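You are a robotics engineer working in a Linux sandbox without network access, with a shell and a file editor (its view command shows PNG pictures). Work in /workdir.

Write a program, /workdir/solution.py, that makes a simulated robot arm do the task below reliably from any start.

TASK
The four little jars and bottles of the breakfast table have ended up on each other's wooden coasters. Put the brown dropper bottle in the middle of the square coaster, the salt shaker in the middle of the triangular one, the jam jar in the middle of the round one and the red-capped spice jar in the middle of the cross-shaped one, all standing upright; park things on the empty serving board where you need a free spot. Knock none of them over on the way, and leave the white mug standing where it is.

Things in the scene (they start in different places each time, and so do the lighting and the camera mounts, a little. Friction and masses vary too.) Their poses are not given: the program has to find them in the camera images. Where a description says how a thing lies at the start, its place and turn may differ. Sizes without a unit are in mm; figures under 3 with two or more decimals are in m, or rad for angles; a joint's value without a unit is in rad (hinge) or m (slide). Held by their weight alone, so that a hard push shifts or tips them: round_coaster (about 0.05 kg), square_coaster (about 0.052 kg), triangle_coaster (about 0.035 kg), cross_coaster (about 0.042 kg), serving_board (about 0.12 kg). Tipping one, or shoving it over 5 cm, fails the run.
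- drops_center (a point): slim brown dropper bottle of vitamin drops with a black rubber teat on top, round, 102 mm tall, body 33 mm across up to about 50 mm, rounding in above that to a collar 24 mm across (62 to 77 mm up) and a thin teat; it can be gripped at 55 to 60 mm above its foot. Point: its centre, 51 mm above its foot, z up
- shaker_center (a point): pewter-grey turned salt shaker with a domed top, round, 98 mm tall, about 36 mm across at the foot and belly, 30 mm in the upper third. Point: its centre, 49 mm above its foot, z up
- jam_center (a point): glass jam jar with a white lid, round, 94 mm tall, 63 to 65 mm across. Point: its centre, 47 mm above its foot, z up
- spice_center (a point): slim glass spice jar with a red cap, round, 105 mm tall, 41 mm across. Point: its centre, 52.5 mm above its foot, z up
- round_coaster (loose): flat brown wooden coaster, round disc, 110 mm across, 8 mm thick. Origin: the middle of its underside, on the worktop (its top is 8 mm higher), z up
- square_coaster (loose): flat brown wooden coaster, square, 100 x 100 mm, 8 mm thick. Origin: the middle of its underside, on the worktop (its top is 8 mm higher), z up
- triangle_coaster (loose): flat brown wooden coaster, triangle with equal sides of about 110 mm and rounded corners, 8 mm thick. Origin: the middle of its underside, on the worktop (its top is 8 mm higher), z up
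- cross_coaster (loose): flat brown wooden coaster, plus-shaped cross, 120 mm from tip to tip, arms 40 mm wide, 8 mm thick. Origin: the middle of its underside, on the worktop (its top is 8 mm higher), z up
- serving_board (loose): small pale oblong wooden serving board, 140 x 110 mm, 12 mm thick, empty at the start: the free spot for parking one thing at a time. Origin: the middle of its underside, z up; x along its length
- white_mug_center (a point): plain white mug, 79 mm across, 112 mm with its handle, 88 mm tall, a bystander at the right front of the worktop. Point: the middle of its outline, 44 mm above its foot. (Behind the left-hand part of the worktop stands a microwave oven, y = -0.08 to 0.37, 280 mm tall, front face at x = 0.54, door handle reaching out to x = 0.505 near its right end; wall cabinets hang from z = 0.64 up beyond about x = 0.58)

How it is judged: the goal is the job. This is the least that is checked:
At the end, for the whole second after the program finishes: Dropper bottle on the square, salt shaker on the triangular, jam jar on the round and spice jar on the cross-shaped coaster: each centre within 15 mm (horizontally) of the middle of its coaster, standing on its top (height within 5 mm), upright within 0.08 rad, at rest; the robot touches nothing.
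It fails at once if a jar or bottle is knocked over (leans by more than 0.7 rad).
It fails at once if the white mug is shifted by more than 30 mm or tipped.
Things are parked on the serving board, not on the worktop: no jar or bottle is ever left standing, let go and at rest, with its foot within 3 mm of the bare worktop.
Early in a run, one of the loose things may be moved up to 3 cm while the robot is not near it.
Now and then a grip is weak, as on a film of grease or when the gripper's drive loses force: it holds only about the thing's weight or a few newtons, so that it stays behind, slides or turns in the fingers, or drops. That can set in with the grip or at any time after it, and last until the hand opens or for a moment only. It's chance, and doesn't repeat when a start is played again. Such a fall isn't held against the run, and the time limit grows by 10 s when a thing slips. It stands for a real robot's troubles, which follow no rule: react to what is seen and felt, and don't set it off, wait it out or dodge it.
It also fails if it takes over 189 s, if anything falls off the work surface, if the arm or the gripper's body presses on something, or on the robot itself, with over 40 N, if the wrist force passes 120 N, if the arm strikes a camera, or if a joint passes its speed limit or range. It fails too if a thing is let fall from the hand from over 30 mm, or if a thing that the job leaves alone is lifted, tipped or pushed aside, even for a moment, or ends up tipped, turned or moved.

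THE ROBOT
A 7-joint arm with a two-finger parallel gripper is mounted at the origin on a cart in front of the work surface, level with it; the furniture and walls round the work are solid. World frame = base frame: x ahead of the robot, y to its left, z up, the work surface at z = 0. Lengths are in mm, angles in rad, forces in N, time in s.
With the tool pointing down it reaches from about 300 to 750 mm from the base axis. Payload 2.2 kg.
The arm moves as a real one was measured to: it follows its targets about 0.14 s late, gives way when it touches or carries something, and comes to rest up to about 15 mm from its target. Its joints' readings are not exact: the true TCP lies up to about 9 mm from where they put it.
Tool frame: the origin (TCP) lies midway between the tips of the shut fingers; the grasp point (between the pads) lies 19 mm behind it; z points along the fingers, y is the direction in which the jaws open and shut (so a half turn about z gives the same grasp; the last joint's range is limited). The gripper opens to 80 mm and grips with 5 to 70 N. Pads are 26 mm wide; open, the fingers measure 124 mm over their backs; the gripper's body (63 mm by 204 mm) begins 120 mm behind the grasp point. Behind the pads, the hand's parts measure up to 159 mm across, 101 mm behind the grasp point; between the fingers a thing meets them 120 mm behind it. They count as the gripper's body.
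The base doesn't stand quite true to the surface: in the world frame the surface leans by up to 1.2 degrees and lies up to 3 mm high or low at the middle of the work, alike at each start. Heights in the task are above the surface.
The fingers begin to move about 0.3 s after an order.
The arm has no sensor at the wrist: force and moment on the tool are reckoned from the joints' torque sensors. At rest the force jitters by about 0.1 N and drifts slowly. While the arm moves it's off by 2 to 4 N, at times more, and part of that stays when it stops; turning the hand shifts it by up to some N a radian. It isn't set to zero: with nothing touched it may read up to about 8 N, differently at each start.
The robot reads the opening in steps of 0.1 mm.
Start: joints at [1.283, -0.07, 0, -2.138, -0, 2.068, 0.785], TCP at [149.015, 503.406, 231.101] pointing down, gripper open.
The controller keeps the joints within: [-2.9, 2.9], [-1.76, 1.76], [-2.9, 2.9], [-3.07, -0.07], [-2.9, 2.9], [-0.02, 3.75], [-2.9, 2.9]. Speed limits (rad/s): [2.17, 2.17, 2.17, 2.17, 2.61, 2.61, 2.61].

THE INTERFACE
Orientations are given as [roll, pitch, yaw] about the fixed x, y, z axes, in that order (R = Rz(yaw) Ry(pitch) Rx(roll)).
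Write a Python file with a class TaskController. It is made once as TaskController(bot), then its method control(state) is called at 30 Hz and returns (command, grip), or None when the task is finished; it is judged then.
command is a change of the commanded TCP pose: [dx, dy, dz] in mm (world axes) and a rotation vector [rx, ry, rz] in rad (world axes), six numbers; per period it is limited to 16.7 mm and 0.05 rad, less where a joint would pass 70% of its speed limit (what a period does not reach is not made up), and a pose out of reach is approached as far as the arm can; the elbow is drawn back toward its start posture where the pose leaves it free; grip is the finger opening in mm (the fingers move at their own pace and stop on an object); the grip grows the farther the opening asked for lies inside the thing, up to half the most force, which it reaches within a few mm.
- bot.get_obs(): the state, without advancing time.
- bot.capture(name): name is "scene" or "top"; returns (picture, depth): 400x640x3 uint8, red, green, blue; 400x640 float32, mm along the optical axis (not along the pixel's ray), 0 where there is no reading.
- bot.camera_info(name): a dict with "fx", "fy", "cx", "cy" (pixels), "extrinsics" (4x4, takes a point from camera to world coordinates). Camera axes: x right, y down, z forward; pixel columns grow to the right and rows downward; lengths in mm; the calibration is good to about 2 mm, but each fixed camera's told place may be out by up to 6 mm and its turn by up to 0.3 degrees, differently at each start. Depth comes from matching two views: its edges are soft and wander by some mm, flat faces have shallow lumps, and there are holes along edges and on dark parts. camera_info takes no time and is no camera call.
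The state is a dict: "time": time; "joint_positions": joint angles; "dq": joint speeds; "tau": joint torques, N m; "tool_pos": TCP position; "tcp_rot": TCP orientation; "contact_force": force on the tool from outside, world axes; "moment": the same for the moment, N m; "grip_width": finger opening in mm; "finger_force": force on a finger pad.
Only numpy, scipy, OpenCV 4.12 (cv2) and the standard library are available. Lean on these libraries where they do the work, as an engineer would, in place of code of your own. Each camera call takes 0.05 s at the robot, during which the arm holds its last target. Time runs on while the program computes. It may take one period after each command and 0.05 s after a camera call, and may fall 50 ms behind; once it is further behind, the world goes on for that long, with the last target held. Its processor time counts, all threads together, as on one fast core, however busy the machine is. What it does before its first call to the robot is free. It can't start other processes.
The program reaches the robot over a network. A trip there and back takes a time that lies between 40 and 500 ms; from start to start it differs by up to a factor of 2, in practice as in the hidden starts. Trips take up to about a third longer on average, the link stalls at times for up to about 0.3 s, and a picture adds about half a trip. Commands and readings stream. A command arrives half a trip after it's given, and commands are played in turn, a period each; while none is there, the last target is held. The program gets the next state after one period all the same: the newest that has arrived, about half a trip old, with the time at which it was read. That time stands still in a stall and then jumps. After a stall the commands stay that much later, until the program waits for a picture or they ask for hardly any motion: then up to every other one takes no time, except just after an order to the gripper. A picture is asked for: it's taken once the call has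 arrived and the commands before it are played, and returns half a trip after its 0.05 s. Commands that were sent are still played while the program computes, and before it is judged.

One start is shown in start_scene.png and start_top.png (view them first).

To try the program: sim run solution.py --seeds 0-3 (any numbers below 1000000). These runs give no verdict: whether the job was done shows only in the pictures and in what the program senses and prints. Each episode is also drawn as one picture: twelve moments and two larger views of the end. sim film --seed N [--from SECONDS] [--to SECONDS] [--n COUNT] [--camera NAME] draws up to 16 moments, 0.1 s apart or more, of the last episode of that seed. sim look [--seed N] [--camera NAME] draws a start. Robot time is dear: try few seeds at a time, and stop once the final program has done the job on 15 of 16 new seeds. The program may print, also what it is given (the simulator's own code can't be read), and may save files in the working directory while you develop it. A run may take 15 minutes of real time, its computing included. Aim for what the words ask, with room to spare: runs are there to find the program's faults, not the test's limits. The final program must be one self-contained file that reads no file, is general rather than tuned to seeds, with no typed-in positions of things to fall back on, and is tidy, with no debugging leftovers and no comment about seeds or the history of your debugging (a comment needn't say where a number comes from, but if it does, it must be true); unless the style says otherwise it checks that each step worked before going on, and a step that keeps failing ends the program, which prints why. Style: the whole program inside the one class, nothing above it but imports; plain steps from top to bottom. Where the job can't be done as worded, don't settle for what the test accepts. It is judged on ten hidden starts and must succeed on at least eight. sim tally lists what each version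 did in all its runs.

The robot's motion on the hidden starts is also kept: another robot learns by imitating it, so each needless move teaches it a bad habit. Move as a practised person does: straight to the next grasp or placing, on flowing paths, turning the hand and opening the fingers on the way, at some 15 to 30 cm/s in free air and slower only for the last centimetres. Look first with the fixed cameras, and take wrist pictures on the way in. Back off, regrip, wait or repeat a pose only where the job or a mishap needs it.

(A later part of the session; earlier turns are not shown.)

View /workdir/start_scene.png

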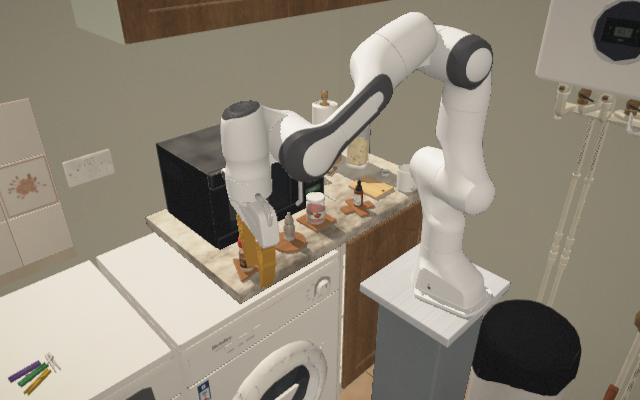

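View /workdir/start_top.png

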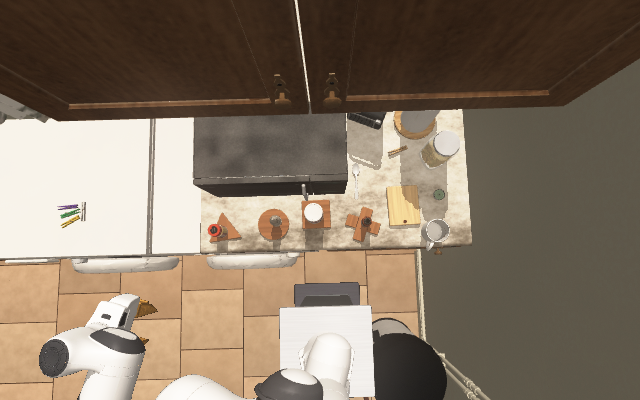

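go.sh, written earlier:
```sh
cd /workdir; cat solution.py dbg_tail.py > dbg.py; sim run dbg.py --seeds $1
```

```bash
cd /workdir && cat -n solution.py | sed -n 1,420p
```

```bash
cd /workdir && cat -n solution.py | sed -n 420,900p; cat dbg_tail.py; cat go.sh
```

```text
     1	import itertools
     2	
     3	import cv2
     4	import numpy as np
     5	from scipy import ndimage
     6	from scipy.optimize import linear_sum_assignment
     7	from scipy.spatial.transform import Rotation
     8	
     9	
    10	class TaskController:
    11	    """Moves four jars onto their own coasters, parking one on the board where a spot is needed.
    12	
    13	    Lengths are in mm, in the table frame: the world frame levelled to the worktop as the top
    14	    camera sees it. Above each jar the hand leans back so that this camera sees the fingertips,
    15	    which ties the arm's readings to the picture. Coasters and board together are called mats.
    16	    The steps are generators that yield one (command, grip) per period.
    17	    """
    18	
    19	    class GiveUp(Exception):
    20	        """The job cannot go on; the text says why."""
    21	
    22	    # grip: height of the grasp point above the foot; profile: (height, radius) from foot to top;
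    23	    # mark: the part of the profile that is matched in the picture.
    24	    JARS = {
    25	        "dropper bottle": dict(home="square", grip=55, mark=slice(2, None),
    26	                               profile=[(0, 16.5), (50, 16.5), (62, 12), (77, 12), (78, 6), (102, 5)]),
    27	        "salt shaker": dict(home="triangle", grip=48, mark=slice(1, None),
    28	                            profile=[(0, 18), (12, 16), (40, 18), (72, 15), (86, 7), (98, 2)]),
    29	        "jam jar": dict(home="round", grip=62, mark=slice(2, None),
    30	                        profile=[(0, 32), (75, 32), (90, 31), (94, 31)]),
    31	        "spice jar": dict(home="cross", grip=64, mark=slice(1, None),
    32	                          profile=[(0, 20.5), (94, 20.5), (105, 20.5)]),
    33	    }
    34	    # top: thickness; period: the turn in degrees after which the outline repeats.
    35	    MATS = {
    36	        "round": dict(top=8, period=1),
    37	        "square": dict(top=8, period=90),
    38	        "triangle": dict(top=8, period=120),
    39	        "cross": dict(top=8, period=90),
    40	        "board": dict(top=12, period=180),
    41	    }
    42	    MUG_HEIGHT = 88.0
    43	
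    44	    # The arm's links as (a, d, twist in quarter turns), and the TCP's distance from the last joint.
    45	    LINKS = [(0, 333, 0), (0, 0, -1), (0, 316, 1), (82.5, 0, 1), (-82.5, 384, -1), (0, 0, 1), (88, 0, 1)]
    46	    TOOL_LENGTH = 312.3
    47	    JOINT_SPEEDS = 0.45 * np.array([2.17, 2.17, 2.17, 2.17, 2.61, 2.61, 2.61])
    48	
    49	    FINGER = [(0, 3), (38, 22), (70, 32), (101, 39)]  # (distance from the tip, thickness)
    50	    PAD_HALF_WIDTH = 13
    51	    GRASP_BACK = 19  # from the TCP back to the grasp point
    52	    FIRM = 31.0  # the least finger force of a sound grip
    53	    LEAN = 8  # degrees; with much more, the arm nears a singularity when it is low down
    54	
    55	    WORK_LOW, WORK_HIGH = np.array([330.0, -480.0]), np.array([740.0, 420.0])
    56	    WORK_MIDDLE = np.array([450.0, 0.0, 0.0])
    57	    REACH = 770.0
    58	    MAP_LOW, MAP_SHAPE, CELL = np.array([100.0, -700.0]), (190, 300), 4.0
    59	
    60	    DT = 1 / 30
    61	    SPEED, SKIM, APPROACH, LOWER, CREEP = 260.0, 180.0, 100.0, 55.0, 25.0
    62	    ACCEL, TURN_SPEED = 650.0, 0.9
    63	    LATENCY = 0.55  # within this time a command shows in the readings
    64	    EARLY = 30.0  # until this time things may still be moved, so each place is looked at again
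    65	    TRIES = 4
    66	
    67	    def __init__(self, bot):
    68	        self.bot = bot
    69	        self.state = bot.get_obs()
    70	        self.steps = self.run()
    71	
    72	    def control(self, state):
    73	        self.state = state
    74	        try:
    75	            return next(self.steps, None)
    76	        except self.GiveUp as reason:
    77	            print(f"Giving up: {reason}.")
    78	            return None
    79	
    80	    # ------------------------------------------------------------------ the job
    81	
    82	    def run(self):
    83	        self.survey()
    84	        self.start_arm()
    85	        moves = dict.fromkeys(self.JARS, 0)
    86	        while True:
    87	            while (move := self.next_move()) is not None:
    88	                jar, mat = move
    89	                moves[jar] += 1
    90	                if moves[jar] > self.TRIES + 2:
    91	                    raise self.GiveUp(f"the {jar} does not get onto its coaster")
    92	                if (yield from self.pick(jar)):
    93	                    yield from self.place(jar, mat)
    94	
    95	            yield from self.withdraw()
    96	            self.look()
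    97	            for jar in self.JARS:
    98	                if self.sight[jar] == "missing":
    99	                    yield from self.search(jar)
   100	            if self.next_move() is None:
   101	                print("All four stand on their coasters.")
   102	                return
   103	
   104	    def next_move(self):
   105	        """The nearest jar whose coaster is free; failing that, a slim one to park on the board."""
   106	        def distance(jar, mat):
   107	            return np.linalg.norm(self.jars[jar] - self.mats[mat][:2])
   108	
   109	        def free(mat, jar):
   110	            return all(distance(other, mat) > 72 for other in self.JARS if other != jar)
   111	
   112	        astray = [jar for jar, spec in self.JARS.items() if distance(jar, spec["home"]) > 10]
   113	        astray.sort(key=lambda jar: (self.floor(self.jars[jar]) > 0, np.linalg.norm(self.jars[jar] - self.goal[:2])))
   114	        for jar in astray:
   115	            if free(self.JARS[jar]["home"], jar):
   116	                return jar, self.JARS[jar]["home"]
   117	        for jar in sorted(astray, key=lambda jar: jar == "jam jar"):
   118	            if free("board", jar):
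   119	                return jar, "board"
   120	        if astray:
   121	            raise self.GiveUp("no free spot is left")
   122	        return None
   123	
   124	    def pick(self, jar):
   125	        """Grips a jar; false if that went wrong and the next move has to be chosen anew."""
   126	        # Go above the jar, turning the hand and setting the fingers on the way.
   127	        turn = self.choose_turn(jar, self.jars[jar])
   128	        hover, leaning = self.viewpoint(jar, turn)
   129	        path = self.plan(hover, leaning, jar, self.hand_points(self.wide(jar)))
   130	        yield from self.follow(path, leaning, opening=self.wide(jar))
   131	        self.beside, self.clear_height = None, 0.0
   132	
   133	        # See where the jar and the fingers really are.
   134	        yield from self.pause(4)
   135	        for _ in range(self.TRIES):
   136	            self.look(hand=True)
   137	            if self.sightings:
   138	                break
   139	        else:
   140	            raise self.GiveUp("the fingers cannot be seen")
   141	        if self.sight[jar] == "missing":
   142	            yield from self.search(jar)
   143	            return False
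   144	
   145	        # Go down around it; a wide side step has to end before the fingers enter.
   146	        grasp = self.grasp_tcp(jar, self.jars[jar], turn)
   147	        mouth = self.above(grasp, turn, self.jar_top(jar) + 12)
   148	        room = self.wide(jar) / 2 - self.radius(jar)
   149	        if abs(turn.inv().apply(mouth - self.goal)[1]) > room - 2:
   150	            yield from self.follow([self.goal, mouth])
   151	            yield from self.settle(room - 3)
   152	        bumped = yield from self.follow([self.goal, mouth, grasp], turn, speed=self.APPROACH, feel=90, force=8.0)
   153	
   154	        # Close; a grip that is not firm is taken anew.
   155	        for _ in range(0 if bumped else 2):
   156	            if (yield from self.close_on(jar)):
   157	                return True
   158	            print(f"No firm grip on the {jar}.")
   159	            yield from self.let_go(jar)
   160	        yield from self.let_go(jar)
   161	        return False
   162	
   163	    def place(self, jar, mat):
   164	        """Carries the held jar to the middle of a mat and stands it there."""
   165	        source, source_turn = self.jars[jar], self.turn
   166	        hold = self.turn.inv().apply(np.append(source, self.floor(source)) - self.tcp()) * [1, 0, 1]
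   167	        turn = self.choose_turn(jar, self.mats[mat][:2])
   168	
   169	        def standing_on(spot, turn):
   170	            """The TCP at which the held jar just stands on a spot."""
   171	            return np.append(spot, self.floor(spot) - 0.5) - turn.apply(hold)
   172	
   173	        def route(height, slide):
   174	            load = self.turn.inv().apply(self.ring(self.radius(jar), -slide, 10)) + hold
   175	            hand = np.vstack([self.hand_points(2 * self.radius(jar)), load])
   176	            return self.plan(standing_on(self.mats[mat][:2], turn) + [0, 0, height + slide], turn, jar, hand, rise=12)
   177	
   178	        # Carry it over. Early in the run, stop just above the mat to see whether it has moved.
   179	        self.clear_height = self.goal[2] + 18
   180	        path = route(20, 0)
   181	        if self.state["time"] < self.EARLY:
   182	            yield from self.follow(path, turn, heed_slip=True, feel=15)
   183	            if not self.slipped:
   184	                self.look()
   185	                self.trim[2] += self.tcp()[2] - self.goal[2]
   186	                down = standing_on(self.mats[mat][:2], turn)
   187	                yield from self.follow([self.goal, down + [0, 0, 12], down], speed=self.LOWER, feel=30)
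   188	        else:
   189	            down = standing_on(self.mats[mat][:2], turn)
   190	            yield from self.follow([*path, down], turn, heed_slip=True, feel=30, ease=2.2)
   191	
   192	        # After a slip the jar may hang lower: take it to the nearer end and feel for the landing.
   193	        spot = self.mats[mat][:2]
   194	        if self.slipped:
   195	            print(f"The grip on the {jar} is slipping.")
   196	            yield from self.pause(8)
   197	            if np.linalg.norm((self.goal - standing_on(source, source_turn))[:2]) < 40:
   198	                spot, turn = source, source_turn
   199	            elif self.held and np.linalg.norm((self.goal - standing_on(spot, turn))[:2]) > 40:
   200	                self.clear_height = self.goal[2] + 15
   201	                yield from self.follow(route(10, 35), turn)
   202	            self.clear_height = 0.0
   203	            down = standing_on(spot, turn)
   204	            if self.held:
   205	                slow_from = np.append(down[:2], min(self.goal[2], down[2] + 45))
   206	                if not (yield from self.follow([self.goal, slow_from], turn, speed=self.APPROACH, feel=99)):
   207	                    yield from self.follow([self.goal, down], speed=self.CREEP, feel=99, force=5.0)
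   208	
   209	        # Let go, or look for the jar if it has left the fingers.
   210	        yield from self.pause(3)
   211	        lost = not self.held
   212	        self.jars[jar] = self.lost_at if lost else spot
   213	        yield from self.let_go(jar)
   214	        if lost:
   215	            yield from self.search(jar)
   216	
   217	    def close_on(self, jar):
   218	        """Closes the fingers; true if they come to rest, firmly, on something as wide as the jar."""
   219	        width = 2 * self.radius(jar)
   220	        self.opening = width - 20
   221	        widths = []
   222	        while len(widths) < 75:
   223	            yield self.step(steer=self.state["grip_width"] > self.wide(jar) - 1)
   224	            widths.append(self.state["grip_width"])
   225	            if len(widths) > 4 and np.ptp(widths[-4:]) < 0.35 and widths[-1] < width + 2 and widths[-1] < widths[0] - 2:
   226	                break
   227	        if not (width - 11 < widths[-1] < width + 2 and self.state["finger_force"] > self.FIRM):
   228	            return False
   229	        self.held, self.held_width, self.slipped = jar, widths[-1], False
   230	        return True
   231	
   232	    def let_go(self, jar):
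   233	        self.held, self.slipped = None, False
   234	        self.opening = self.wide(jar)
   235	        for _ in range(60):
   236	            yield self.step(steer=False)
   237	            if self.state["grip_width"] > 2 * self.radius(jar) + 3:
   238	                break
   239	        else:
   240	            raise self.GiveUp("the fingers do not open")
   241	        self.beside, self.clear_height = jar, self.jar_top(jar) + 8
   242	
   243	    def withdraw(self):
   244	        """Draws the hand up and toward the base, so that the camera sees what was under it."""
   245	        clear = np.append(self.goal[:2], max(self.goal[2], self.clear_height))
   246	        reach = np.linalg.norm(clear[:2])
   247	        end = np.append(clear[:2] * max(370, reach - 120) / reach, max(clear[2], 190))
   248	        yield from self.follow([self.goal, *self.bend(clear, np.append(clear[:2], end[2]), end)])
   249	
   250	    def search(self, jar):
   251	        """Finds a jar that is not where it was left."""
   252	        print(f"Looking for the {jar}.")
   253	        yield from self.withdraw()
   254	        for _ in range(self.TRIES):
   255	            yield from self.pause(8)
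   256	            self.look()
   257	            if self.sight[jar] == "seen" or self.refind_jar(jar, 200) == "seen":
   258	                return
   259	        raise self.GiveUp(f"the {jar} is not standing anywhere near; it must have fallen over")
   260	
   261	    # ------------------------------------------------------------------ shapes
   262	
   263	    def radius(self, jar):
   264	        return self.JARS[jar]["profile"][0][1]
   265	
   266	    def wide(self, jar):
   267	        """The opening with which the fingers pass the jar."""
   268	        return min(80.0, 2 * self.radius(jar) + 32)
   269	
   270	    def jar_top(self, jar):
   271	        return self.floor(self.jars[jar]) + self.JARS[jar]["profile"][-1][0]
   272	
   273	    def floor(self, spot):
   274	        """The height of what a jar at this spot stands on."""
   275	        for mat, pose in self.mats.items():
   276	            for part in self.mat_parts(mat, pose[2]):
   277	                outline = cv2.convexHull(np.float32(part[:, :2] + pose[:2]))
   278	                if cv2.pointPolygonTest(outline, tuple(map(float, spot)), True) > -8:
   279	                    return self.MATS[mat]["top"]
   280	        return 0
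   281	
   282	    @staticmethod
   283	    def ring(radius, z, count=24):
   284	        angle = np.linspace(0, 2 * np.pi, count, endpoint=False)
   285	        return np.column_stack([radius * np.cos(angle), radius * np.sin(angle), np.full(count, z)])
   286	
   287	    def jar_parts(self, jar):
   288	        """The jar's marked part as convex pieces, about its foot."""
   289	        spec = self.JARS[jar]
   290	        rings = [self.ring(radius, z) for z, radius in spec["profile"][spec["mark"]]]
   291	        return [np.vstack(pair) for pair in zip(rings, rings[1:])]
   292	
   293	    def mat_parts(self, mat, degrees):
   294	        """A mat's top face as convex pieces, about its middle."""
   295	        corners = np.array([[1, 1, 0], [1, -1, 0], [-1, -1, 0], [-1, 1, 0]], float)
   296	        if mat == "round":
   297	            parts = [self.ring(55, 0, 40)]
   298	        elif mat == "square":
   299	            parts = [corners * 50]
   300	        elif mat == "triangle":
   301	            parts = [np.vstack([corner + self.ring(3, 0, 6) for corner in self.ring(60, 0, 3)])]
   302	        elif mat == "cross":
   303	            parts = [corners * [60, 20, 0], corners * [20, 60, 0]]
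   304	        else:
   305	            parts = [corners * [70, 55, 0]]
   306	        turn = Rotation.from_euler("z", degrees, degrees=True)
   307	        return [turn.apply(part) for part in parts]
   308	
   309	    def finger_parts(self, opening):
   310	        """The two fingers as convex pieces in the tool frame."""
   311	        return [np.array([[x, side * (opening / 2 + y), -back] for back, thick in self.FINGER
   312	                          for x in (-self.PAD_HALF_WIDTH, self.PAD_HALF_WIDTH) for y in (0, thick)])
   313	                for side in (-1, 1)]
   314	
   315	    def hand_points(self, opening):
   316	        """Points on fingers, body and wrist in the tool frame, for checking clearance."""
   317	        body = [[x, y, z] for x in (-32, 32) for y in np.linspace(-102, 102, 9) for z in (-139, -205)]
   318	        return np.vstack(self.finger_parts(opening) + [body, self.ring(50, -240, 8)])
   319	
   320	    # ------------------------------------------------------------------ seeing
   321	
   322	    def survey(self):
   323	        """First look: the worktop's plane, the coasters, the jars, the board and all obstacles."""
   324	        info = self.bot.camera_info("top")
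   325	        self.focal = np.array([info["fx"], info["fy"]])
   326	        self.centre = np.array([info["cx"], info["cy"]])
   327	        self.camera = np.array(info["extrinsics"], float)
   328	        picture, depth = self.bot.capture("top")
   329	        rows, columns = np.indices(depth.shape)
   330	        self.rays = np.dstack([(np.dstack([columns, rows]) - self.centre) / self.focal,
   331	                               np.ones(depth.shape)]).astype(np.float32)
   332	        self.level_worktop(picture, depth)
   333	        self.classify(picture, depth)
   334	        points = self.cloud(depth)
   335	        inside = (points[..., 0] > self.WORK_LOW[0]) & (np.linalg.norm(points[..., :2], axis=2) < self.REACH)
   336	
   337	        # Patches of wood colour are the candidates; each coaster gets the one its outline fits.
   338	        coasters = [mat for mat in self.MATS if mat != "board"]
   339	        sites = self.patches(inside & (self.evidence["coaster"] > 0), 5)
   340	        fits = [[self.find_mat(mat, site, 45, range(0, self.MATS[mat]["period"], 10)) for site in sites]
   341	                for mat in coasters]
   342	        self.mats = dict(zip(coasters, self.assign(fits, "coasters")))
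   343	
   344	        # One jar stands on each coaster.
   345	        fits = [[self.find_jar(jar, pose[:2], 45) for pose in self.mats.values()] for jar in self.JARS]
   346	        self.jars = dict(zip(self.JARS, self.assign(fits, "jars")))
   347	
   348	        sites = self.patches(inside & (self.evidence["board"] > 0), 2)
   349	        fits = [[self.find_mat("board", site, 30, range(0, self.MATS["board"]["period"], 12)) for site in sites]]
   350	        self.mats["board"] = self.assign(fits, "board")[0]
   351	        for mat in self.MATS:
   352	            self.refind_mat(mat)
   353	
   354	        # Whatever else rises from the worktop is an obstacle. Blurred edges are left out, and as
   355	        # thin walls read too low, each obstacle counts as at least as tall as the mug.
   356	        height = np.where(depth > 0, points[..., 2], 0)
   357	        crest = cv2.dilate(height, np.ones((7, 7)))
   358	        solid = points[(height > np.maximum(30, 0.7 * crest)) & (height < 330) & (points[..., 0] > self.WORK_LOW[0])]
   359	        for jar, spot in self.jars.items():
   360	            solid = solid[(np.linalg.norm(solid[:, :2] - spot, axis=1) > self.radius(jar) + 20) | (solid[:, 2] > 125)]
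   361	        self.fixed = np.zeros(self.MAP_SHAPE, np.float32)
   362	        np.maximum.at(self.fixed, self.cells(solid), np.maximum(solid[:, 2], self.MUG_HEIGHT))
   363	        self.front_edge = np.percentile(points[inside & (depth > 0) & (np.abs(height) < 6), 0], 1)
   364	
   365	    def level_worktop(self, picture, depth):
   366	        """Fits a plane to the bare worktop and moves the camera into the table frame."""
   367	        points = self.cloud(depth)
   368	        bare = (np.all((points[..., :2] > self.WORK_LOW + 40) & (points[..., :2] < self.WORK_HIGH - 60), axis=2)
   369	                & (np.abs(points[..., 2]) < 25) & (cv2.cvtColor(picture, cv2.COLOR_RGB2HSV)[..., 1] < 75))
   370	        points = points[bare] - self.WORK_MIDDLE
   371	        if len(points) < 2000:
   372	            raise self.GiveUp("the worktop is not in view")
   373	        basis = np.column_stack([points[:, :2], np.ones(len(points))])
   374	        flat = np.ones(len(points), bool)
   375	        for _ in range(5):
   376	            plane = np.linalg.lstsq(basis[flat], points[flat, 2], rcond=None)[0]
   377	            flat = np.abs(points[:, 2] - basis @ plane) < 5
   378	        self.slope = Rotation.from_rotvec([plane[1], -plane[0], 0])
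   379	        self.camera[:3, 3] = self.to_table(self.camera[:3, 3] - [0, 0, plane[2]])
   380	        self.camera[:3, :3] = self.slope.inv().as_matrix() @ self.camera[:3, :3]
   381	
   382	    def to_table(self, point):
   383	        return self.slope.inv().apply(point - self.WORK_MIDDLE) + self.WORK_MIDDLE
   384	
   385	    def cloud(self, depth):
   386	        return cv2.transform(self.rays * depth[..., None], self.camera[:3])
   387	
   388	    def project(self, points):
   389	        local = (points - self.camera[:3, 3]) @ self.camera[:3, :3]
   390	        return local[..., :2] / local[..., 2:] * self.focal + self.centre
   391	
   392	    def unproject(self, pixel, z):
   393	        ray = self.camera[:3, :3] @ np.append((pixel - self.centre) / self.focal, 1)
   394	        return (self.camera[:3, 3] + ray * (z - self.camera[2, 3]) / ray[2])[:2]
   395	
   396	    def classify(self, picture, depth):
   397	        """Evidence per pixel for each kind of thing: 1 for, -1 against, 0 where it is hidden."""
   398	        def rise(value, low, high):
   399	            return np.clip((value - low) / (high - low), 0, 1)
   400	
   401	        def vote(seen, hidden):
   402	            return seen - (1 - seen) * ~hidden
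   403	
   404	        def whole(part):
   405	            image = np.zeros(depth.shape, np.float32)
   406	            image[window] = part
   407	            return image
   408	
   409	        corners = self.project(np.array([[*self.WORK_LOW, 0], [*self.WORK_HIGH, 0]])).astype(int)
   410	        (left, top), (right, bottom) = corners.min(axis=0) - 30, corners.max(axis=0) + 30
   411	        window = np.s_[max(top, 0):bottom, max(left, 0):right]
   412	
   413	        # Glare lifts the black level and would wash out the colours.
   414	        colour = picture[window].astype(np.float32)
   415	        black = np.percentile(colour[::2, ::2].reshape(-1, 3), 0.7, axis=0).astype(np.float32)
   416	        colour = np.clip((colour - black) / (255 - black), 0, 1)
   417	        hue, saturation, value = cv2.split(cv2.cvtColor(colour, cv2.COLOR_RGB2HSV))
   418	        hue = (hue + 60) % 360 - 60
   419	
   420	        # A hole in the depth takes the height of its highest neighbour.
```

```text
   420	        # A hole in the depth takes the height of its highest neighbour.
   421	        holes = depth[window] == 0
   422	        height = cv2.transform(self.rays[window] * depth[window][..., None], self.camera[2:3])
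   423	        height[holes] = -999
   424	        height = np.where(holes, cv2.dilate(height, np.ones((5, 5))), height)
   425	        raised, overhead = height > 20, height > 128
   426	
   427	        # The amber fingers are both yellower and more saturated than the brown coasters.
   428	        amber = (rise((hue - 24.5) / 6.5 + (saturation - 0.63) / 0.12, 0.55, 1.1) * rise(saturation, 0.5, 0.62)
   429	                 * (hue < 45) * (height > 25))
   430	        brown = rise(saturation, 0.38, 0.5) * rise(hue, 14, 18) * rise(hue, 35, 32) * (height > -30) * (height < 35)
   431	        pale = rise(saturation, 0.2, 0.32) * rise(hue, 28, 33) * rise(cv2.blur(height, (3, 3)), 4, 8) * ~raised
   432	        dark = rise(value, 0.46, 0.3) * rise(saturation * value, 0.2, 0.1) * rise(height, 35, 50)
   433	        grey = rise(saturation, 0.5, 0.38) * rise(value, 0.08, 0.14) * rise(value, 0.85, 0.75) * rise(height, 14, 26)
   434	        white = rise(saturation, 0.3, 0.18) * rise(value, 0.35, 0.5) * rise(height, 45, 70)
   435	        red = rise(saturation, 0.55, 0.7) * rise(hue, 18, 13) * rise(value, 0.2, 0.3) * (height > 40)
   436	        cap = np.maximum(red, rise(height, 98, 104) * (value < 0.5))
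   437	
   438	        covered = ndimage.binary_dilation(overhead, np.ones((3, 3))) | (amber > 0.5)
   439	        self.height = whole(height)
   440	        self.evidence = {
   441	            "coaster": whole(vote(brown, raised)),
   442	            "board": whole(vote(pale, raised)),
   443	            "fingers": whole(vote(amber, (height > 190) & (saturation < 0.4))),
   444	        }
   445	        for jar, look in zip(self.JARS, (dark, grey, white, cap)):
   446	            self.evidence[jar] = whole(vote(look * ~overhead, covered))
   447	
   448	    def patches(self, mask, count):
   449	        """The middles of the largest patches in a mask."""
   450	        mask, spots = mask.astype(np.float32), []
   451	        for _ in range(count):
   452	            pixel = cv2.minMaxLoc(cv2.blur(cv2.blur(mask, (27, 27)), (11, 11)))[3]
   453	            cv2.circle(mask, pixel, 22, 0, -1)
   454	            spots.append(self.unproject(np.array(pixel), 10))
   455	        return spots
   456	
   457	    def assign(self, fits, what):
   458	        """Gives each row of fits its own column, so that the total score is highest."""
   459	        rows, columns = linear_sum_assignment([[fit["score"] for fit in row] for row in fits], maximize=True)
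   460	        chosen = [fits[row][column] for row, column in zip(rows, columns)]
   461	        if min(fit["agreement"] for fit in chosen) < 0.2:
   462	            raise self.GiveUp(f"the {what} cannot be recognised")
   463	        return [fit["pose"] for fit in chosen]
   464	
   465	    def match(self, evidence, shapes, anchor, reach, zoom=3):
   466	        """Slides outlines over the evidence, up to `reach` from `anchor`, and returns the best fit.
   467	
   468	        Each shape is a list of convex pieces, given as points about the anchor; `zoom` is the number
   469	        of samples per pixel. In the fit, `seen` is the share of the outline that is not hidden,
   470	        `agreement` the mean evidence there, and `gain` how much better it fits than at the anchor.
   471	        """
   472	        pixel = self.project(anchor)
   473	        shapes = [[(self.project(anchor + part) - pixel) * zoom for part in shape] for shape in shapes]
   474	        half = int(max(np.abs(part).max() for shape in shapes for part in shape)) + 2
   475	        slack = int(np.linalg.norm(self.project(anchor + [reach, 0, 0]) - pixel) * zoom) + 1
   476	        size = 2 * half + 1
   477	        patch = cv2.warpAffine(evidence, np.column_stack([np.eye(2) / zoom, pixel - (half + slack) / zoom]),
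   478	                               (size + 2 * slack,) * 2, flags=cv2.INTER_LINEAR | cv2.WARP_INVERSE_MAP)
   479	        best = dict(score=-np.inf)
   480	        for index, shape in enumerate(shapes):
   481	            stencil = np.zeros((size, size), np.float32)
   482	            for part in shape:
   483	                cv2.fillConvexPoly(stencil, cv2.convexHull(np.int32((part + half) * 16)), 1, shift=4)
   484	            scores = cv2.matchTemplate(patch, stencil, cv2.TM_CCORR)
   485	            _, score, _, (u, v) = cv2.minMaxLoc(scores)
   486	            if score > best["score"]:
   487	                area = stencil.sum()
   488	                seen = np.sum(np.abs(patch[v:v + size, u:u + size]) * stencil)
   489	                plateau = np.argwhere(scores >= score - 0.08 * zoom * np.sqrt(area))[:, ::-1]
   490	                middle = plateau[np.linalg.norm(plateau - (u, v), axis=1) < 4 * zoom].mean(axis=0)
   491	                best = dict(score=score, index=index, seen=seen / area, agreement=score / max(seen, 1),
   492	                            gain=(score - scores[slack, slack]) / area,
   493	                            pose=self.unproject(pixel + (middle - slack) / zoom, anchor[2]))
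   494	        return best
   495	
   496	    def find_mat(self, mat, spot, reach, turns, zoom=1):
   497	        fit = self.match(self.evidence["board" if mat == "board" else "coaster"],
   498	                         [self.mat_parts(mat, turn) for turn in turns],
   499	                         np.append(spot, self.MATS[mat]["top"]), reach, zoom)
   500	        return dict(fit, pose=np.append(fit["pose"], turns[fit["index"]]))
   501	
   502	    def find_jar(self, jar, spot, reach, evidence=None):
   503	        parts = self.jar_parts(jar)
   504	        middle = np.vstack(parts).mean(axis=0)
   505	        fit = self.match(self.evidence[jar] if evidence is None else evidence, [[part - middle for part in parts]],
   506	                         np.append(spot, self.floor(spot)) + middle, reach)
   507	        return dict(fit, score=fit["agreement"] * fit["seen"])
   508	
   509	    def refind_mat(self, mat):
   510	        """Updates a mat's pose if it is in plain view, or if the part in view shows that it has moved."""
   511	        pose = self.mats[mat]
   512	        fit = self.find_mat(mat, pose[:2], 40, pose[2] + np.array([0] if mat == "round" else [0, -4, 4]), zoom=2)
   513	        if fit["agreement"] > 0.6 and (fit["seen"] > 0.7 or fit["seen"] > 0.2 and fit["gain"] > 0.06):
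   514	            self.mats[mat] = fit["pose"]
   515	
   516	    def refind_jar(self, jar, reach=42):
   517	        """Updates a jar's place; returns "seen", "hidden" or "missing"."""
   518	        evidence = self.evidence[jar].copy()
   519	        for other in set(self.JARS) - {jar, self.held}:
   520	            outline = np.vstack([self.ring(self.radius(other) + 4, z) for z in (10, 110)]) + [*self.jars[other], 0]
   521	            cv2.fillConvexPoly(evidence, cv2.convexHull(np.int32(np.rint(self.project(outline)))), -1)
   522	        fit = self.find_jar(jar, self.jars[jar], reach, evidence)
   523	
   524	        # A fit counts only if it is taller than the jar would be lying, and not on an obstacle.
   525	        u, v = np.int32(np.rint(self.project(np.append(fit["pose"], 85))))
   526	        upright = self.height[v - 2:v + 3, u - 2:u + 3].max() > 2 * self.radius(jar) + 20
   527	        row, column = self.cells(fit["pose"])
   528	        apart = not self.fixed[row - 3:row + 4, column - 3:column + 4].any()
   529	        if fit["agreement"] > 0.3 and fit["seen"] > 0.3 and upright and apart:
   530	            if fit["seen"] > 0.65 or fit["gain"] > 0.25:
   531	                self.jars[jar] = fit["pose"]
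   532	                return "seen"
   533	            return "hidden"
   534	        here = self.find_jar(jar, self.jars[jar], 0)
   535	        return "missing" if here["seen"] > 0.6 else "hidden"
   536	
   537	    def refind_hand(self):
   538	        """Measures how far the fingers are from where the joint readings put them."""
   539	        turn = self.slope.inv() * Rotation.from_euler("xyz", self.state["tcp_rot"])
   540	        read = self.to_table(self.state["tool_pos"])
   541	        fingers = [turn.apply(part) for part in self.finger_parts(self.state["grip_width"])]
   542	        fit = self.match(self.evidence["fingers"], [fingers], read, 26)
   543	        if fit["agreement"] < 0.5 or fit["seen"] < 0.2:
   544	            return
   545	
   546	        # The error is a shift with a slight turn and scale: a straight line in complex numbers.
   547	        self.sightings.append((complex(*read[:2]), complex(*(fit["pose"] - read[:2]))))
   548	        spots, errors = np.array(self.sightings).T
   549	        spread = spots - spots.mean()
   550	        gradient = np.vdot(spread, errors) / (np.vdot(spread, spread) + 130 ** 2)
   551	        before = self.hand_error(read)
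   552	        self.error_line = errors.mean() - gradient * spots.mean(), gradient
   553	        self.goal = self.goal + self.hand_error(read) - before
   554	
   555	    def hand_error(self, point):
   556	        """Where the camera sees the hand, less where the joint readings put it."""
   557	        error = self.error_line[0] + self.error_line[1] * complex(*point[:2])
   558	        return np.array([error.real, error.imag, 0])
   559	
   560	    def look(self, hand=False):
   561	        """Takes a top picture and updates whatever it shows well enough."""
   562	        picture, depth = self.bot.capture("top")
   563	        self.state = self.bot.get_obs()
   564	        self.sent = [(self.state["time"], self.sent[-1][1])]
   565	        self.classify(picture, depth)
   566	        if hand:
   567	            self.refind_hand()
   568	        for mat in self.MATS:
   569	            self.refind_mat(mat)
   570	        self.sight = {jar: self.refind_jar(jar) for jar in self.JARS if jar != self.held}
   571	
   572	    # ------------------------------------------------------------------ planning
   573	
   574	    def cells(self, points):
   575	        index = np.rint((points[..., :2] - self.MAP_LOW) / self.CELL).astype(int)
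   576	        return tuple(np.clip(index[..., axis], 0, self.MAP_SHAPE[axis] - 1) for axis in (0, 1))
   577	
   578	    def obstacles(self, margin, without):
   579	        """Heights of the obstacles and of the jars not named in `without`, grown by a margin."""
   580	        heights = self.fixed.copy()
   581	        for jar in set(self.JARS) - set(without):
   582	            row, column = self.cells(self.jars[jar])
   583	            cv2.circle(heights, (int(column), int(row)), round(self.radius(jar) / self.CELL), self.jar_top(jar), -1)
   584	        size = 2 * round(margin / self.CELL) + 1
   585	        heights = cv2.dilate(heights, cv2.getStructuringElement(cv2.MORPH_ELLIPSE, (size, size)))
   586	        return np.where(heights > 0, heights + margin * 1.5, -np.inf)
   587	
   588	    def is_clear(self, heights, points):
   589	        return np.all(points[..., 2] > heights[self.cells(points)])
   590	
   591	    def choose_turn(self, jar, spot):
   592	        """The hand's orientation at a spot: clear of the neighbours, and easy on the wrist joints."""
   593	        usual = np.degrees(np.arctan2(spot[1], spot[0])) * (0.6 if spot[1] < 0 else 0.1)
   594	        hand = self.hand_points(self.wide(jar))
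   595	        costs = {20: 0, 12: 12, 8: 35, 4: 70}  # a narrower margin, weighed against degrees of swing
   596	        heights = {margin: self.obstacles(margin, [jar]) for margin in costs}
   597	        options = itertools.product(costs, range(-50, 51, 10))
   598	        for margin, swing in sorted(options, key=lambda option: costs[option[0]] + abs(option[1])):
   599	            turn = Rotation.from_euler("xyz", [180, -self.LEAN, usual + swing], degrees=True)
   600	            if self.is_clear(heights[margin], self.grasp_tcp(jar, spot, turn) + turn.apply(hand)):
   601	                return turn
   602	        raise self.GiveUp(f"there is no room for the hand around the {jar}")
   603	
   604	    def grasp_tcp(self, jar, spot, turn):
   605	        return np.append(spot, self.floor(spot) + self.JARS[jar]["grip"]) + turn.apply([0, 0, self.GRASP_BACK])
   606	
   607	    @staticmethod
   608	    def above(tcp, turn, z):
   609	        """The point at height z on the fingers' axis through `tcp`."""
   610	        axis = turn.apply([0, 0, 1])
   611	        return tcp + axis * (z - tcp[2]) / axis[2]
   612	
   613	    def viewpoint(self, jar, turn):
   614	        """A pose above the jar in which the wrist does not hide it from the top camera.
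   615	
   616	        The hand leans back, which shows the fingertips too; where that takes too much lean, it stays back.
   617	        """
   618	        hover = self.above(self.grasp_tcp(jar, self.jars[jar], turn), turn, self.jar_top(jar) + 26)
   619	        yaw = turn.as_euler("xyz")[2]
   620	        ahead = np.array([np.cos(yaw), np.sin(yaw), 0])
   621	        sight = hover - self.camera[:3, 3]
   622	        lean = 15 + np.degrees(np.arctan2(sight @ ahead, -sight[2]))
   623	        if self.sightings and (lean > 23 or lean > 20 and hover[1] < 0):
   624	            return hover - ahead * 55 + [0, 0, 15], turn
   625	        lean = min(lean, np.interp(np.linalg.norm(hover[:2]), [350, 400, 500], [12, 18, 20]))
   626	        return hover, Rotation.from_euler("xyz", [np.pi, -np.radians(lean), yaw])
   627	
   628	    @staticmethod
   629	    def bend(start, corner, end):
   630	        t = np.linspace(0, 1, 16)[:, None]
   631	        return (1 - t) ** 2 * start + 2 * t * (1 - t) * corner + t ** 2 * end
   632	
   633	    @staticmethod
   634	    def resample(path, spacing):
   635	        path = np.asarray(path)
   636	        along = np.append(0, np.cumsum(np.linalg.norm(np.diff(path, axis=0), axis=1)))
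   637	        marks = np.linspace(0, along[-1], int(along[-1] / spacing) + 3)
   638	        return np.column_stack([np.interp(marks, along, axis) for axis in path.T])
   639	
   640	    def arch(self, end, peak, bow):
   641	        """A path that rises, crosses at height `peak`, bowed toward the robot, and comes down on `end`."""
   642	        leave = np.append(self.goal[:2], max(self.goal[2], self.clear_height))
   643	        first, last = np.append(leave[:2], max(peak, leave[2])), np.append(end[:2], peak)
   644	        across = (last - first) * min(0.5, 80 / max(np.linalg.norm(last - first), 1))
   645	        side = np.array([-bow, 0, 0])
   646	        return self.resample([self.goal, *self.bend(leave, first + side / 2, first + across + side),
   647	                              *self.bend(last - across + side, last + side / 2, end)], 8.0)
   648	
   649	    def turns_along(self, path, turn):
   650	        """The hand's orientations on a path. It keeps its turn until the fingers are clear."""
   651	        steps = np.linalg.norm(np.diff(path, axis=0), axis=1)
   652	        leaving = np.cumprod(path[1:, 2] < self.clear_height - 5)
   653	        along = np.append(0, np.cumsum(steps * (1 - leaving) + 1e-6))
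   654	        share = (1 - np.cos(along / along[-1] * np.pi)) / 2
   655	        return Rotation.from_rotvec(share[:, None] * (turn * self.turn.inv()).as_rotvec()) * self.turn
   656	
   657	    def plan(self, end, turn, jar, hand, rise=25):
   658	        """The lowest, straightest arch to `end` on which the points `hand` clear everything."""
   659	        span = np.linalg.norm((end - self.goal)[:2])
   660	        lowest = max(end[2], self.clear_height) + min(rise, span / 4)
   661	        options = sorted(itertools.product(range(0, 181, 15), range(0, 121, 20)),
   662	                         key=lambda option: option[0] + 1.2 * option[1])
   663	        front = min(self.front_edge + 40, self.goal[0], end[0]) - 1 if self.held else -np.inf
   664	        for margin in (20, 12, 4):
   665	            heights = self.obstacles(margin, [jar, self.beside])
   666	            for extra, bow in options:
   667	                path = self.arch(end, lowest + extra, bow)
   668	                if path[:, 0].min() < front:
   669	                    continue
   670	                points = path[:, None] + hand @ self.turns_along(path, turn).as_matrix().transpose(0, 2, 1)
   671	                to_ends = np.minimum(*(np.linalg.norm(path[:, :2] - spot[:2], axis=1) for spot in (path[0], end)))
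   672	                if self.is_clear(heights, points[to_ends > 15]):
   673	                    return path
   674	        raise self.GiveUp(f"there is no free path for the {jar}")
   675	
   676	    # ------------------------------------------------------------------ moving
   677	
   678	    def start_arm(self):
   679	        self.sightings = []  # (place, error) for each time the camera saw the fingers
   680	        self.error_line = 0j, 0j
   681	        self.goal = self.tcp()  # where the TCP is meant to be
   682	        self.target = self.goal.copy()  # where it is commanded to
   683	        self.turn = self.slope.inv() * Rotation.from_euler("xyz", self.state["tcp_rot"])
   684	        self.opening = 80.0
   685	        self.rising = 0.7  # 1 after the hand went up, 0 after it went down
   686	        self.trim = np.zeros(3)  # the part of the arm's miss that `friction_miss` does not foresee
   687	        self.sent = [(self.state["time"], self.goal)]
   688	        self.clear_height = 0.0  # below this the hand only rises
   689	        self.held = None  # the jar in the fingers
   690	        self.beside = None  # the jar just let go
   691	        self.slipped = False
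   692	
   693	    def tcp(self):
   694	        read = self.to_table(self.state["tool_pos"])
   695	        return read + self.hand_error(read)
   696	
   697	    def friction_miss(self):
   698	        """How far joint friction keeps the TCP from its target: inward going down, outward going up."""
   699	        outward = self.goal[:2] / np.linalg.norm(self.goal[:2])
   700	        return np.append(outward * (-6.5 + 10 * self.rising), -1.5 - 4 * self.rising)
   701	
   702	    def watch_grip(self):
   703	        width, force = self.state["grip_width"], self.state["finger_force"]
   704	        self.slipped |= force < self.FIRM or abs(width - self.held_width) > 1.5
   705	        if width < self.opening + 1.5:
   706	            self.held, self.lost_at = None, self.tcp()[:2]
   707	
   708	    def step(self, goal=None, turn=None, steer=True):
   709	        """One period's command toward `goal`, with the arm's miss and the hand's error made up for."""
   710	        if self.held:
   711	            self.watch_grip()
   712	        if goal is not None:
   713	            self.rising = np.clip(self.rising + np.clip((goal[2] - self.goal[2]) / 8, -0.25, 0.25), 0, 1)
   714	            self.goal = goal
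   715	        turn = self.turn if turn is None else turn
   716	        now = self.state["time"]
   717	        self.sent = [entry for entry in self.sent[:-1] if entry[0] > now - self.LATENCY] + self.sent[-1:]
   718	
   719	        # At low speed, the arm's distance from the recent path is a miss rather than lag.
   720	        recent = np.array([point for _, point in self.sent])
   721	        if np.linalg.norm(recent[-1] - recent[0]) > 60 or self.rising > 0.8:
   722	            self.trim = 0.95 * self.trim
   723	        elif steer:
   724	            misses = self.to_table(self.state["tool_pos"]) - self.resample(recent, 1.0) - self.trim
   725	            self.trim = self.trim + 0.06 * misses[np.argmin(np.linalg.norm(misses, axis=1))]
   726	        if np.linalg.norm(self.trim) > 25:
   727	            raise self.GiveUp("the arm does not follow its commands")
   728	
   729	        aim = self.goal - self.hand_error(self.goal) - self.trim
   730	        target = aim - self.friction_miss()
   731	        command = self.slope.apply([target - self.target, (turn * self.turn.inv()).as_rotvec()]).ravel()
   732	        self.target, self.turn = target, turn
   733	        self.sent.append((now, aim))
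   734	        return command, self.opening
   735	
   736	    def jacobian(self, joints):
   737	        frame, frames = np.eye(4), []
   738	        for (a, d, twist), angle in zip(self.LINKS, joints):
   739	            c, s, ct, st = np.cos(angle), np.sin(angle), 1 - abs(twist), twist
   740	            frame = frame @ [[c, -s, 0, a], [s * ct, c * ct, -st, -st * d], [s * st, c * st, ct, ct * d], [0, 0, 0, 1]]
   741	            frames.append(frame[:3])
   742	        axes, origins = np.array(frames)[:, :, 2], np.array(frames)[:, :, 3]
   743	        return np.hstack([np.cross(axes, origins[-1] + self.TOOL_LENGTH * axes[-1] - origins), axes]).T
   744	
   745	    def joint_paces(self, path, turn):
   746	        """The speeds along a path at which no joint runs so fast that the arm would drop commands."""
   747	        coarse = self.resample(path, 12.0)
   748	        turns = self.turns_along(coarse, turn)
   749	        joints, paces = np.array(self.state["joint_positions"]), []
   750	        for shift, swing in zip(np.diff(coarse, axis=0), (turns[1:] * turns[:-1].inv()).as_rotvec()):
   751	            jacobian = self.jacobian(joints)
   752	            change = jacobian.T @ np.linalg.solve(jacobian @ jacobian.T, np.append(shift, swing))
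   753	            joints += change
   754	            time = max(np.max(np.abs(change) / self.JOINT_SPEEDS), np.linalg.norm(swing) / self.TURN_SPEED, 1e-6)
   755	            paces.append(max(np.linalg.norm(shift) / time, 10))
   756	        paces = ndimage.minimum_filter1d(paces, 3)
   757	        return np.interp(np.linspace(0, 1, len(path)), np.linspace(0, 1, len(paces)), paces)
   758	
   759	    def timed(self, path, turn, speed, ease):
   760	        """Points on a path, one per period: from rest to rest, slower when low, easing into the end."""
   761	        path = self.resample(path, 2.0)
   762	        gap = max(np.linalg.norm(np.diff(path, axis=0), axis=1).max(), 1e-3)
   763	        along = gap * np.arange(len(path))
   764	        curvature = np.pad(np.linalg.norm(np.diff(path, 2, axis=0), axis=1), 1) / gap ** 2
   765	        speeds = np.min([np.sqrt(1.5 * self.ACCEL / (ndimage.uniform_filter1d(curvature, 5) + 1e-6)),
   766	                         np.interp(path[:, 2], [70, 150], [self.SKIM, self.SPEED]).clip(max=speed),
   767	                         self.joint_paces(path, turn),
   768	                         self.CREEP + ease * along[::-1]], axis=0)
   769	        speeds[[0, -1]] = 0
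   770	        speeds = np.sqrt(np.min(speeds ** 2 + 2 * self.ACCEL * np.abs(along[:, None] - along), axis=1))
   771	        times = np.append(0, np.cumsum(2 * gap / (speeds[1:] + speeds[:-1])))
   772	        ticks = np.arange(0, times[-1] + 2 * self.DT, self.DT)
   773	        points = np.column_stack([np.interp(ticks, times, axis) for axis in path.T])
   774	        return ndimage.uniform_filter1d(points, 3, axis=0, mode="nearest")
   775	
   776	    def follow(self, path, turn=None, opening=None, speed=SPEED, ease=3.5, feel=0, force=6.0, heed_slip=False):
   777	        """Moves along a path, turning the hand to `turn` and the fingers to `opening` on the way.
   778	
   779	        Within `feel` of the end, a sudden upward push of more than `force` stops it; it then returns true.
   780	        It brakes and ends early if the jar is lost or, with `heed_slip`, as soon as the jar slips.
   781	        """
   782	        turn = self.turn if turn is None else turn
   783	        points = self.timed(path, turn, speed, ease)
   784	        turns = self.turns_along(np.vstack([self.goal, points]), turn)
   785	        pushes = [self.state["contact_force"][2]] * 6
   786	        holding = self.held
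   787	        for point, orientation in zip(points, turns[1:]):
   788	            if opening is not None and point[2] > self.clear_height + 10:
   789	                self.opening = opening
   790	            stride = point - self.goal
   791	            yield self.step(point, orientation)
   792	            pushes.append(self.state["contact_force"][2])
   793	            if np.linalg.norm(path[-1] - point) < feel and min(pushes[-2:]) - np.median(pushes[-22:-5]) > force:
   794	                self.goal = np.append(self.goal[:2], self.tcp()[2])
   795	                return True
   796	            if holding and (not self.held or heed_slip and self.slipped):
   797	                for share in (0.75, 0.5, 0.3, 0.1):
   798	                    yield self.step(self.goal + stride * share)
   799	                break
   800	        return False
   801	
   802	    def pause(self, periods):
   803	        for _ in range(periods):
   804	            yield self.step(steer=False)
   805	
   806	    def settle(self, tolerance):
   807	        for _ in range(40):
   808	            if np.linalg.norm((self.tcp() - self.goal)[:2]) < tolerance:
   809	                return
   810	            yield self.step()


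import pickle, traceback
Base = TaskController
class Bot:
    def __init__(s, b, o): s.b=b; s.o=o
    def get_obs(s): return s.b.get_obs()
    def camera_info(s,n): return s.b.camera_info(n)
    def capture(s,n):
        r=s.b.capture(n); s.o.pics.append(dict(name=n,pic=r,st=s.b.get_obs(),k=len(s.o.log))); return r
class TaskController(Base):
    def __init__(s, bot):
        s.log=[]; s.pics=[]; s.ev=[]; s.info={n:bot.camera_info(n) for n in('top','scene')}
        s.tag=int(s.info['top']['extrinsics'][0][3]*100); print('tag',s.tag)
        Base.__init__(s,Bot(bot,s))
    def say(s,*a): print('%.1f'%s.state['time'],*a)
    def control(s, st):
        try: r=Base.control(s,st)
        except Exception:
            print(traceback.format_exc()); r=None
        if r is None or len(s.log)%600==599:
            pickle.dump(dict(log=s.log,pics=s.pics,info=s.info,ev=s.ev),open('/workdir/data/r_%d.pkl'%s.tag,'wb'))
        if r is None:
            if hasattr(s,'jars'): s.say('END',{j:(s.jars[j]-s.mats[v['home']][:2]).round(1).tolist() for j,v in s.JARS.items()})
        else: s.log.append(dict(st=st,goal=s.goal.copy(),target=s.target.copy(),sag=s.trim.copy(),tcp=s.tcp(),op=s.opening,held=s.held,turn=s.turn.as_rotvec()))
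        return r
    def look(s,*a,**k):
        j0=dict(s.jars);m0=dict(s.mats);h0=len(s.sightings)
        r=Base.look(s,*a,**k)
        s.pics[-1].update(jars=dict(s.jars),mats=dict(s.mats),he=s.hand_error(s.goal),sight=s.sight,held=s.held)
        ch={j:(s.jars[j]-j0[j]).round(1).tolist() for j in j0 if np.linalg.norm(s.jars[j]-j0[j])>2}
        ch.update({j:(s.mats[j]-m0[j]).round(1).tolist() for j in m0 if np.linalg.norm((s.mats[j]-m0[j])[:2])>2})
        s.say('  look he',np.round(s.sightings[-1][1],1) if h0!=len(s.sightings) else None,ch,{k:v for k,v in s.sight.items() if v!='seen'} or '')
        return r
    def next_move(s):
        m=Base.next_move(s)
        if m: s.say('MOVE',m[0],s.jars[m[0]].round(),m[1],s.mats[m[1]].round()); s.ev.append((len(s.log),'move'))
        return m
    def close_on(s,jar):
        s.ev.append((len(s.log),'close')); e=(s.tcp()-s.goal).round(1)
        r=yield from Base.close_on(s,jar); s.say('  closed',r,round(s.state['grip_width'],1),round(s.state['finger_force'],1),'err',e); return r
    def let_go(s,*a):
        s.ev.append((len(s.log),'open'))
        yield from Base.let_go(s,*a); s.say('  opened err',(s.tcp()-s.goal).round(1)); return
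        return (yield from Base.let_go(s,*a))
    def follow(s,*a,**k):
        s.ev.append((len(s.log),'follow'))
        r=yield from Base.follow(s,*a,**k)
        if r: s.say('  touch',(s.tcp()-a[0][-1]).round(1))
        return r
cd /workdir; cat solution.py dbg_tail.py > dbg.py; sim run dbg.py --seeds $1
```

View /workdir/start_top.png

```bash
cd /workdir && ls; cat mock.py; cat pf.py; cat pv.py; cat lg.py; cat res.py; cat sl.py; cp solution.py v4.py
```

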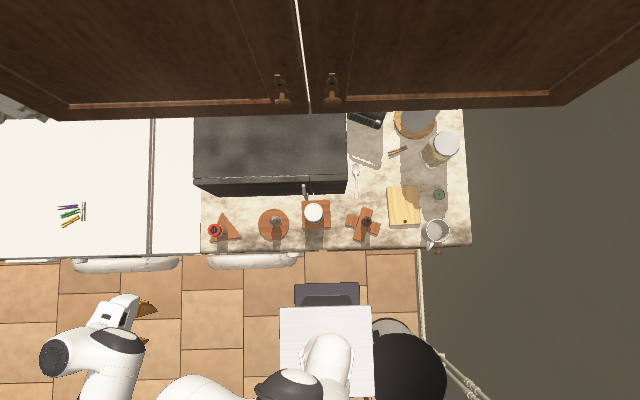

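```text
a1.py
a2.py
a3.py
a4.py
a5.py
a6.py
data
dbg.py
dbg_tail.py
ex1.py
go.sh
grab.py
kin.py
lg.py
mock.py
p2.py
p3.py
pf.py
pics
ptest.py
pv.py
res.py
s.png
sl.py
solution.py
start_scene.png
start_top.png
t.png
v.py
v2.py
v3.py
v4.py
v5.py
import pickle,glob,sys,time
from kin import *
from solution import TaskController as T
from ptest import Bot
src=open('a3.py').read();exec(src[:src.index('def test')])
lim=np.array([2.17]*4+[2.61]*3)
class M(T):
    def look(s,hand=False): s.sightings=[1]; s.sight=dict.fromkeys(s.JARS,'seen')
    def arch(s,e,p,b):
        s.last=(round(p),b); return T.arch(s,e,p,b)
    def plan(s,e,t,*a,**k):
        r=T.plan(s,e,t,*a,**k); s.tr.append('%d/%d/%d'%(*s.last,t.as_euler('xyz',degrees=True)[2])); return r
    def watch_grip(s): pass
    def close_on(s,j):
        s.opening=2*s.radius(j)-3; s.held=j; yield s.step(); return True
for f in sorted(glob.glob('data/g*.pkl')):
    d=pickle.load(open(f,'rb'));c=M(Bot(d));c.tr=[];st=dict(d['obs']);q=st['joint_positions'].copy()
    p=st['tool_pos'].copy();R=Ro.from_euler('xyz',st['tcp_rot']);mx=(0,);q4=0;n=0;cpu=0
    while True:
        t=time.process_time();r=c.control(st)
        if n: cpu=max(cpu,time.process_time()-t)
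        if r is None:break
        p=p+r[0][:3];R=Ro.from_rotvec(r[0][3:])*R;qn=stepik(q,p,R.as_matrix());v=abs(qn-q)*30/lim;q=qn;n+=1
        assert np.linalg.norm(r[0][3:])<.05 and np.linalg.norm(r[0][:3])<16,(r,n)
        if v.max()>mx[0]:mx=(round(v.max(),2),int(v.argmax()+1),p.round().tolist())
        q4=min(q4,q[3]);st=dict(st,joint_positions=q,time=n/30,tool_pos=p,tcp_rot=R.as_euler('xyz'),grip_width=r[1])
    print(f[5:],'T %.0f'%(n/30),mx,'q4 %.2f cpu %.2f'%(q4,cpu),*c.tr,'edge %.0f'%c.front_edge)
import pickle,sys,numpy as np,cv2
from ptest import *
from scipy.spatial.transform import Rotation
L=[]
for tag in sys.argv[1:]:
  d=pickle.load(open('data/r_%s.pkl'%tag,'rb'));P=[p for p in d['pics'] if p['name']=='top']
  c=T(Bot(dict(obs=P[0]['st'],top0=P[0]['pic'],top_info=d['info']['top'])));c.survey()
  for p in [p for p in P[1:] if not p.get('held')][:6]:
    c.classify(*p['pic']);tcp=c.to_table(p['st']['tool_pos']);u,v=c.project(tcp).round().astype(int);box=(v-16,v+20,u-38,u+38)
    R=c.slope.inv()*Rotation.from_euler('xyz',p['st']['tcp_rot']);F=[R.apply(q) for q in c.finger_parts(p['st']['grip_width'])]
    f=c.match('fingers',[F],tcp,26);print(tag,tcp.round(),R.as_euler('xyz',degrees=True).round()[1:],'ag %.2f seen %.2f'%(f['agreement'],f['seen']),(f['pose']-tcp[:2]).round(1))
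    c.mats={};c.jars={};o=draw(c,p['pic'][0],4,box)
    e=np.dstack([cv2.resize(np.uint8((c.evidence['fingers'][box[0]:box[1],box[2]:box[3]]+1)*127),None,fx=4,fy=4,interpolation=cv2.INTER_NEAREST)]*3)
    for q in F:
      for im in(o,e): cv2.polylines(im,[cv2.convexHull(np.int32(((c.project(q+np.r_[f['pose'],tcp[2]])-[box[2],box[0]]+.5)*4-.5)*16))],True,(0,0,255),1,cv2.LINE_AA,4)
    L.append(np.vstack([o,e]))
while len(L)%6:L.append(L[0]*0)
cv2.imwrite('t.png',np.vstack([np.hstack(L[i:i+6]) for i in range(0,len(L),6)]))
import pickle,sys,numpy as np,cv2
from ptest import *
from scipy.spatial.transform import Rotation
d=pickle.load(open('data/r_%s.pkl'%sys.argv[1],'rb'));P=[p for p in d['pics'] if p['name']=='top']
c=T(Bot(dict(obs=P[0]['st'],top0=P[0]['pic'],top_info=d['info']['top'])));c.survey();L=[]
for p in P[1:]:
    if 'jars' not in p: continue
    c.jars=p['jars'];c.mats=p['mats'];tcp=c.to_table(p['st']['tool_pos'])+p['he'];u,v=c.project(tcp).round().astype(int);box=(v-35,v+28,u-45,u+45)
    o=draw(c,p['pic'][0],5,box);R=c.slope.inv()*Rotation.from_euler('xyz',p['st']['tcp_rot'])
    for q in c.finger_parts(p['st']['grip_width']): cv2.polylines(o,[cv2.convexHull(np.int32(((c.project(R.apply(q)+tcp)-[box[2],box[0]]+.5)*5-.5)*16))],True,(0,0,255),1,cv2.LINE_AA,4)
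    cv2.putText(o,'%.1f'%p['st']['time'],(5,20),0,.7,(255,0,255),2);L.append(o)
while len(L)%4:L.append(L[0]*0)
cv2.imwrite('t.png',np.vstack([np.hstack(L[i:i+4]) for i in range(0,len(L),4)]))
import pickle,sys,numpy as np
np.set_printoptions(precision=1,suppress=True,floatmode='fixed',linewidth=200)
d=pickle.load(open('data/r_%s.pkl'%sys.argv[1],'rb'));a,b=map(float,sys.argv[2:4]);n=int(sys.argv[4]) if len(sys.argv)>4 else 2
ev=dict(d['ev']);ev.update({p['k']:'PIC' for p in d['pics']})
for k,l in enumerate(d['log']):
    s=l['st']
    if a<=s['time']<=b and (k%n==0 or k in ev): print('%.2f'%s['time'],l['goal'],'e',l['tcp']-l['goal'],'sag',l['sag'],'F',s['contact_force'],'w %.0f %.1f %.0f'%(l['op'],s['grip_width'],s['finger_force']),ev.get(k,''))
import pickle,sys,numpy as np
from ptest import *
from scipy.spatial.transform import Rotation as Ro
np.set_printoptions(precision=1,suppress=True,floatmode='fixed')
rows=[]
for tag in sys.argv[1:]:
  d=pickle.load(open('data/r_%s.pkl'%tag,'rb'));L=d['log'];P=d['pics']
  for k in range(1,len(L)):
    if L[k]['held'] and not L[k-1]['held']: k0=k
    if L[k-1]['held'] and not L[k]['held']:
        j=L[k-1]['held'];src=[p for p in P if p['k']<k0 and 'jars' in p][-1]['jars'][j]
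        nx=[p for p in P if p['k']>k and p.get('sight',{}).get(j)=='seen']
        if not nx: continue
        hold=Ro.from_rotvec(L[k0]['turn']).inv().apply(np.r_[src,8]-L[k0]['tcp'])*[1,0,1]
        e=L[k+12];foot=e['tcp']+Ro.from_rotvec(e['turn']).apply(hold)
        rows.append((foot[1],'%s %-14s from %s at %s resid %s mech %s'%(tag,j,src.round(),foot[:2].round(),nx[0]['jars'][j]-foot[:2],(e['tcp']-e['goal']))))
for r in sorted(rows):print(r[1])
import pickle,sys,glob,numpy as np
# list anomalies while holding
for f in (['data/r_%s.pkl'%t for t in sys.argv[1:]] or sorted(glob.glob('data/r_*.pkl'))):
    L=pickle.load(open(f,'rb'))['log'];prev=None;n=0
    for k,l in enumerate(L):
        if l['held'] and not prev: w0=l['st']['grip_width'];tr=[];n+=1
        if l['held']: tr.append((l['st']['time'],l['st']['grip_width'],l['st']['finger_force'],l['tcp'][2]))
        if prev and not l['held'] or (k==len(L)-1 and l['held']):
            a=np.array(tr);bad=(a[:,2]<30)|(abs(np.diff(a[:,1],prepend=w0))>.25)
            if bad.any(): print(f[7:-4],prev,'t0 %.1f..%.1f w0 %.1f'%(a[0,0],a[-1,0],w0),' '.join('%.2f:w%.1f/f%.0f/z%.0f'%tuple(r) for r in a[bad][::max(1,bad.sum()//8)]))
        prev=l['held']
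    print(f,n,'carries')
```

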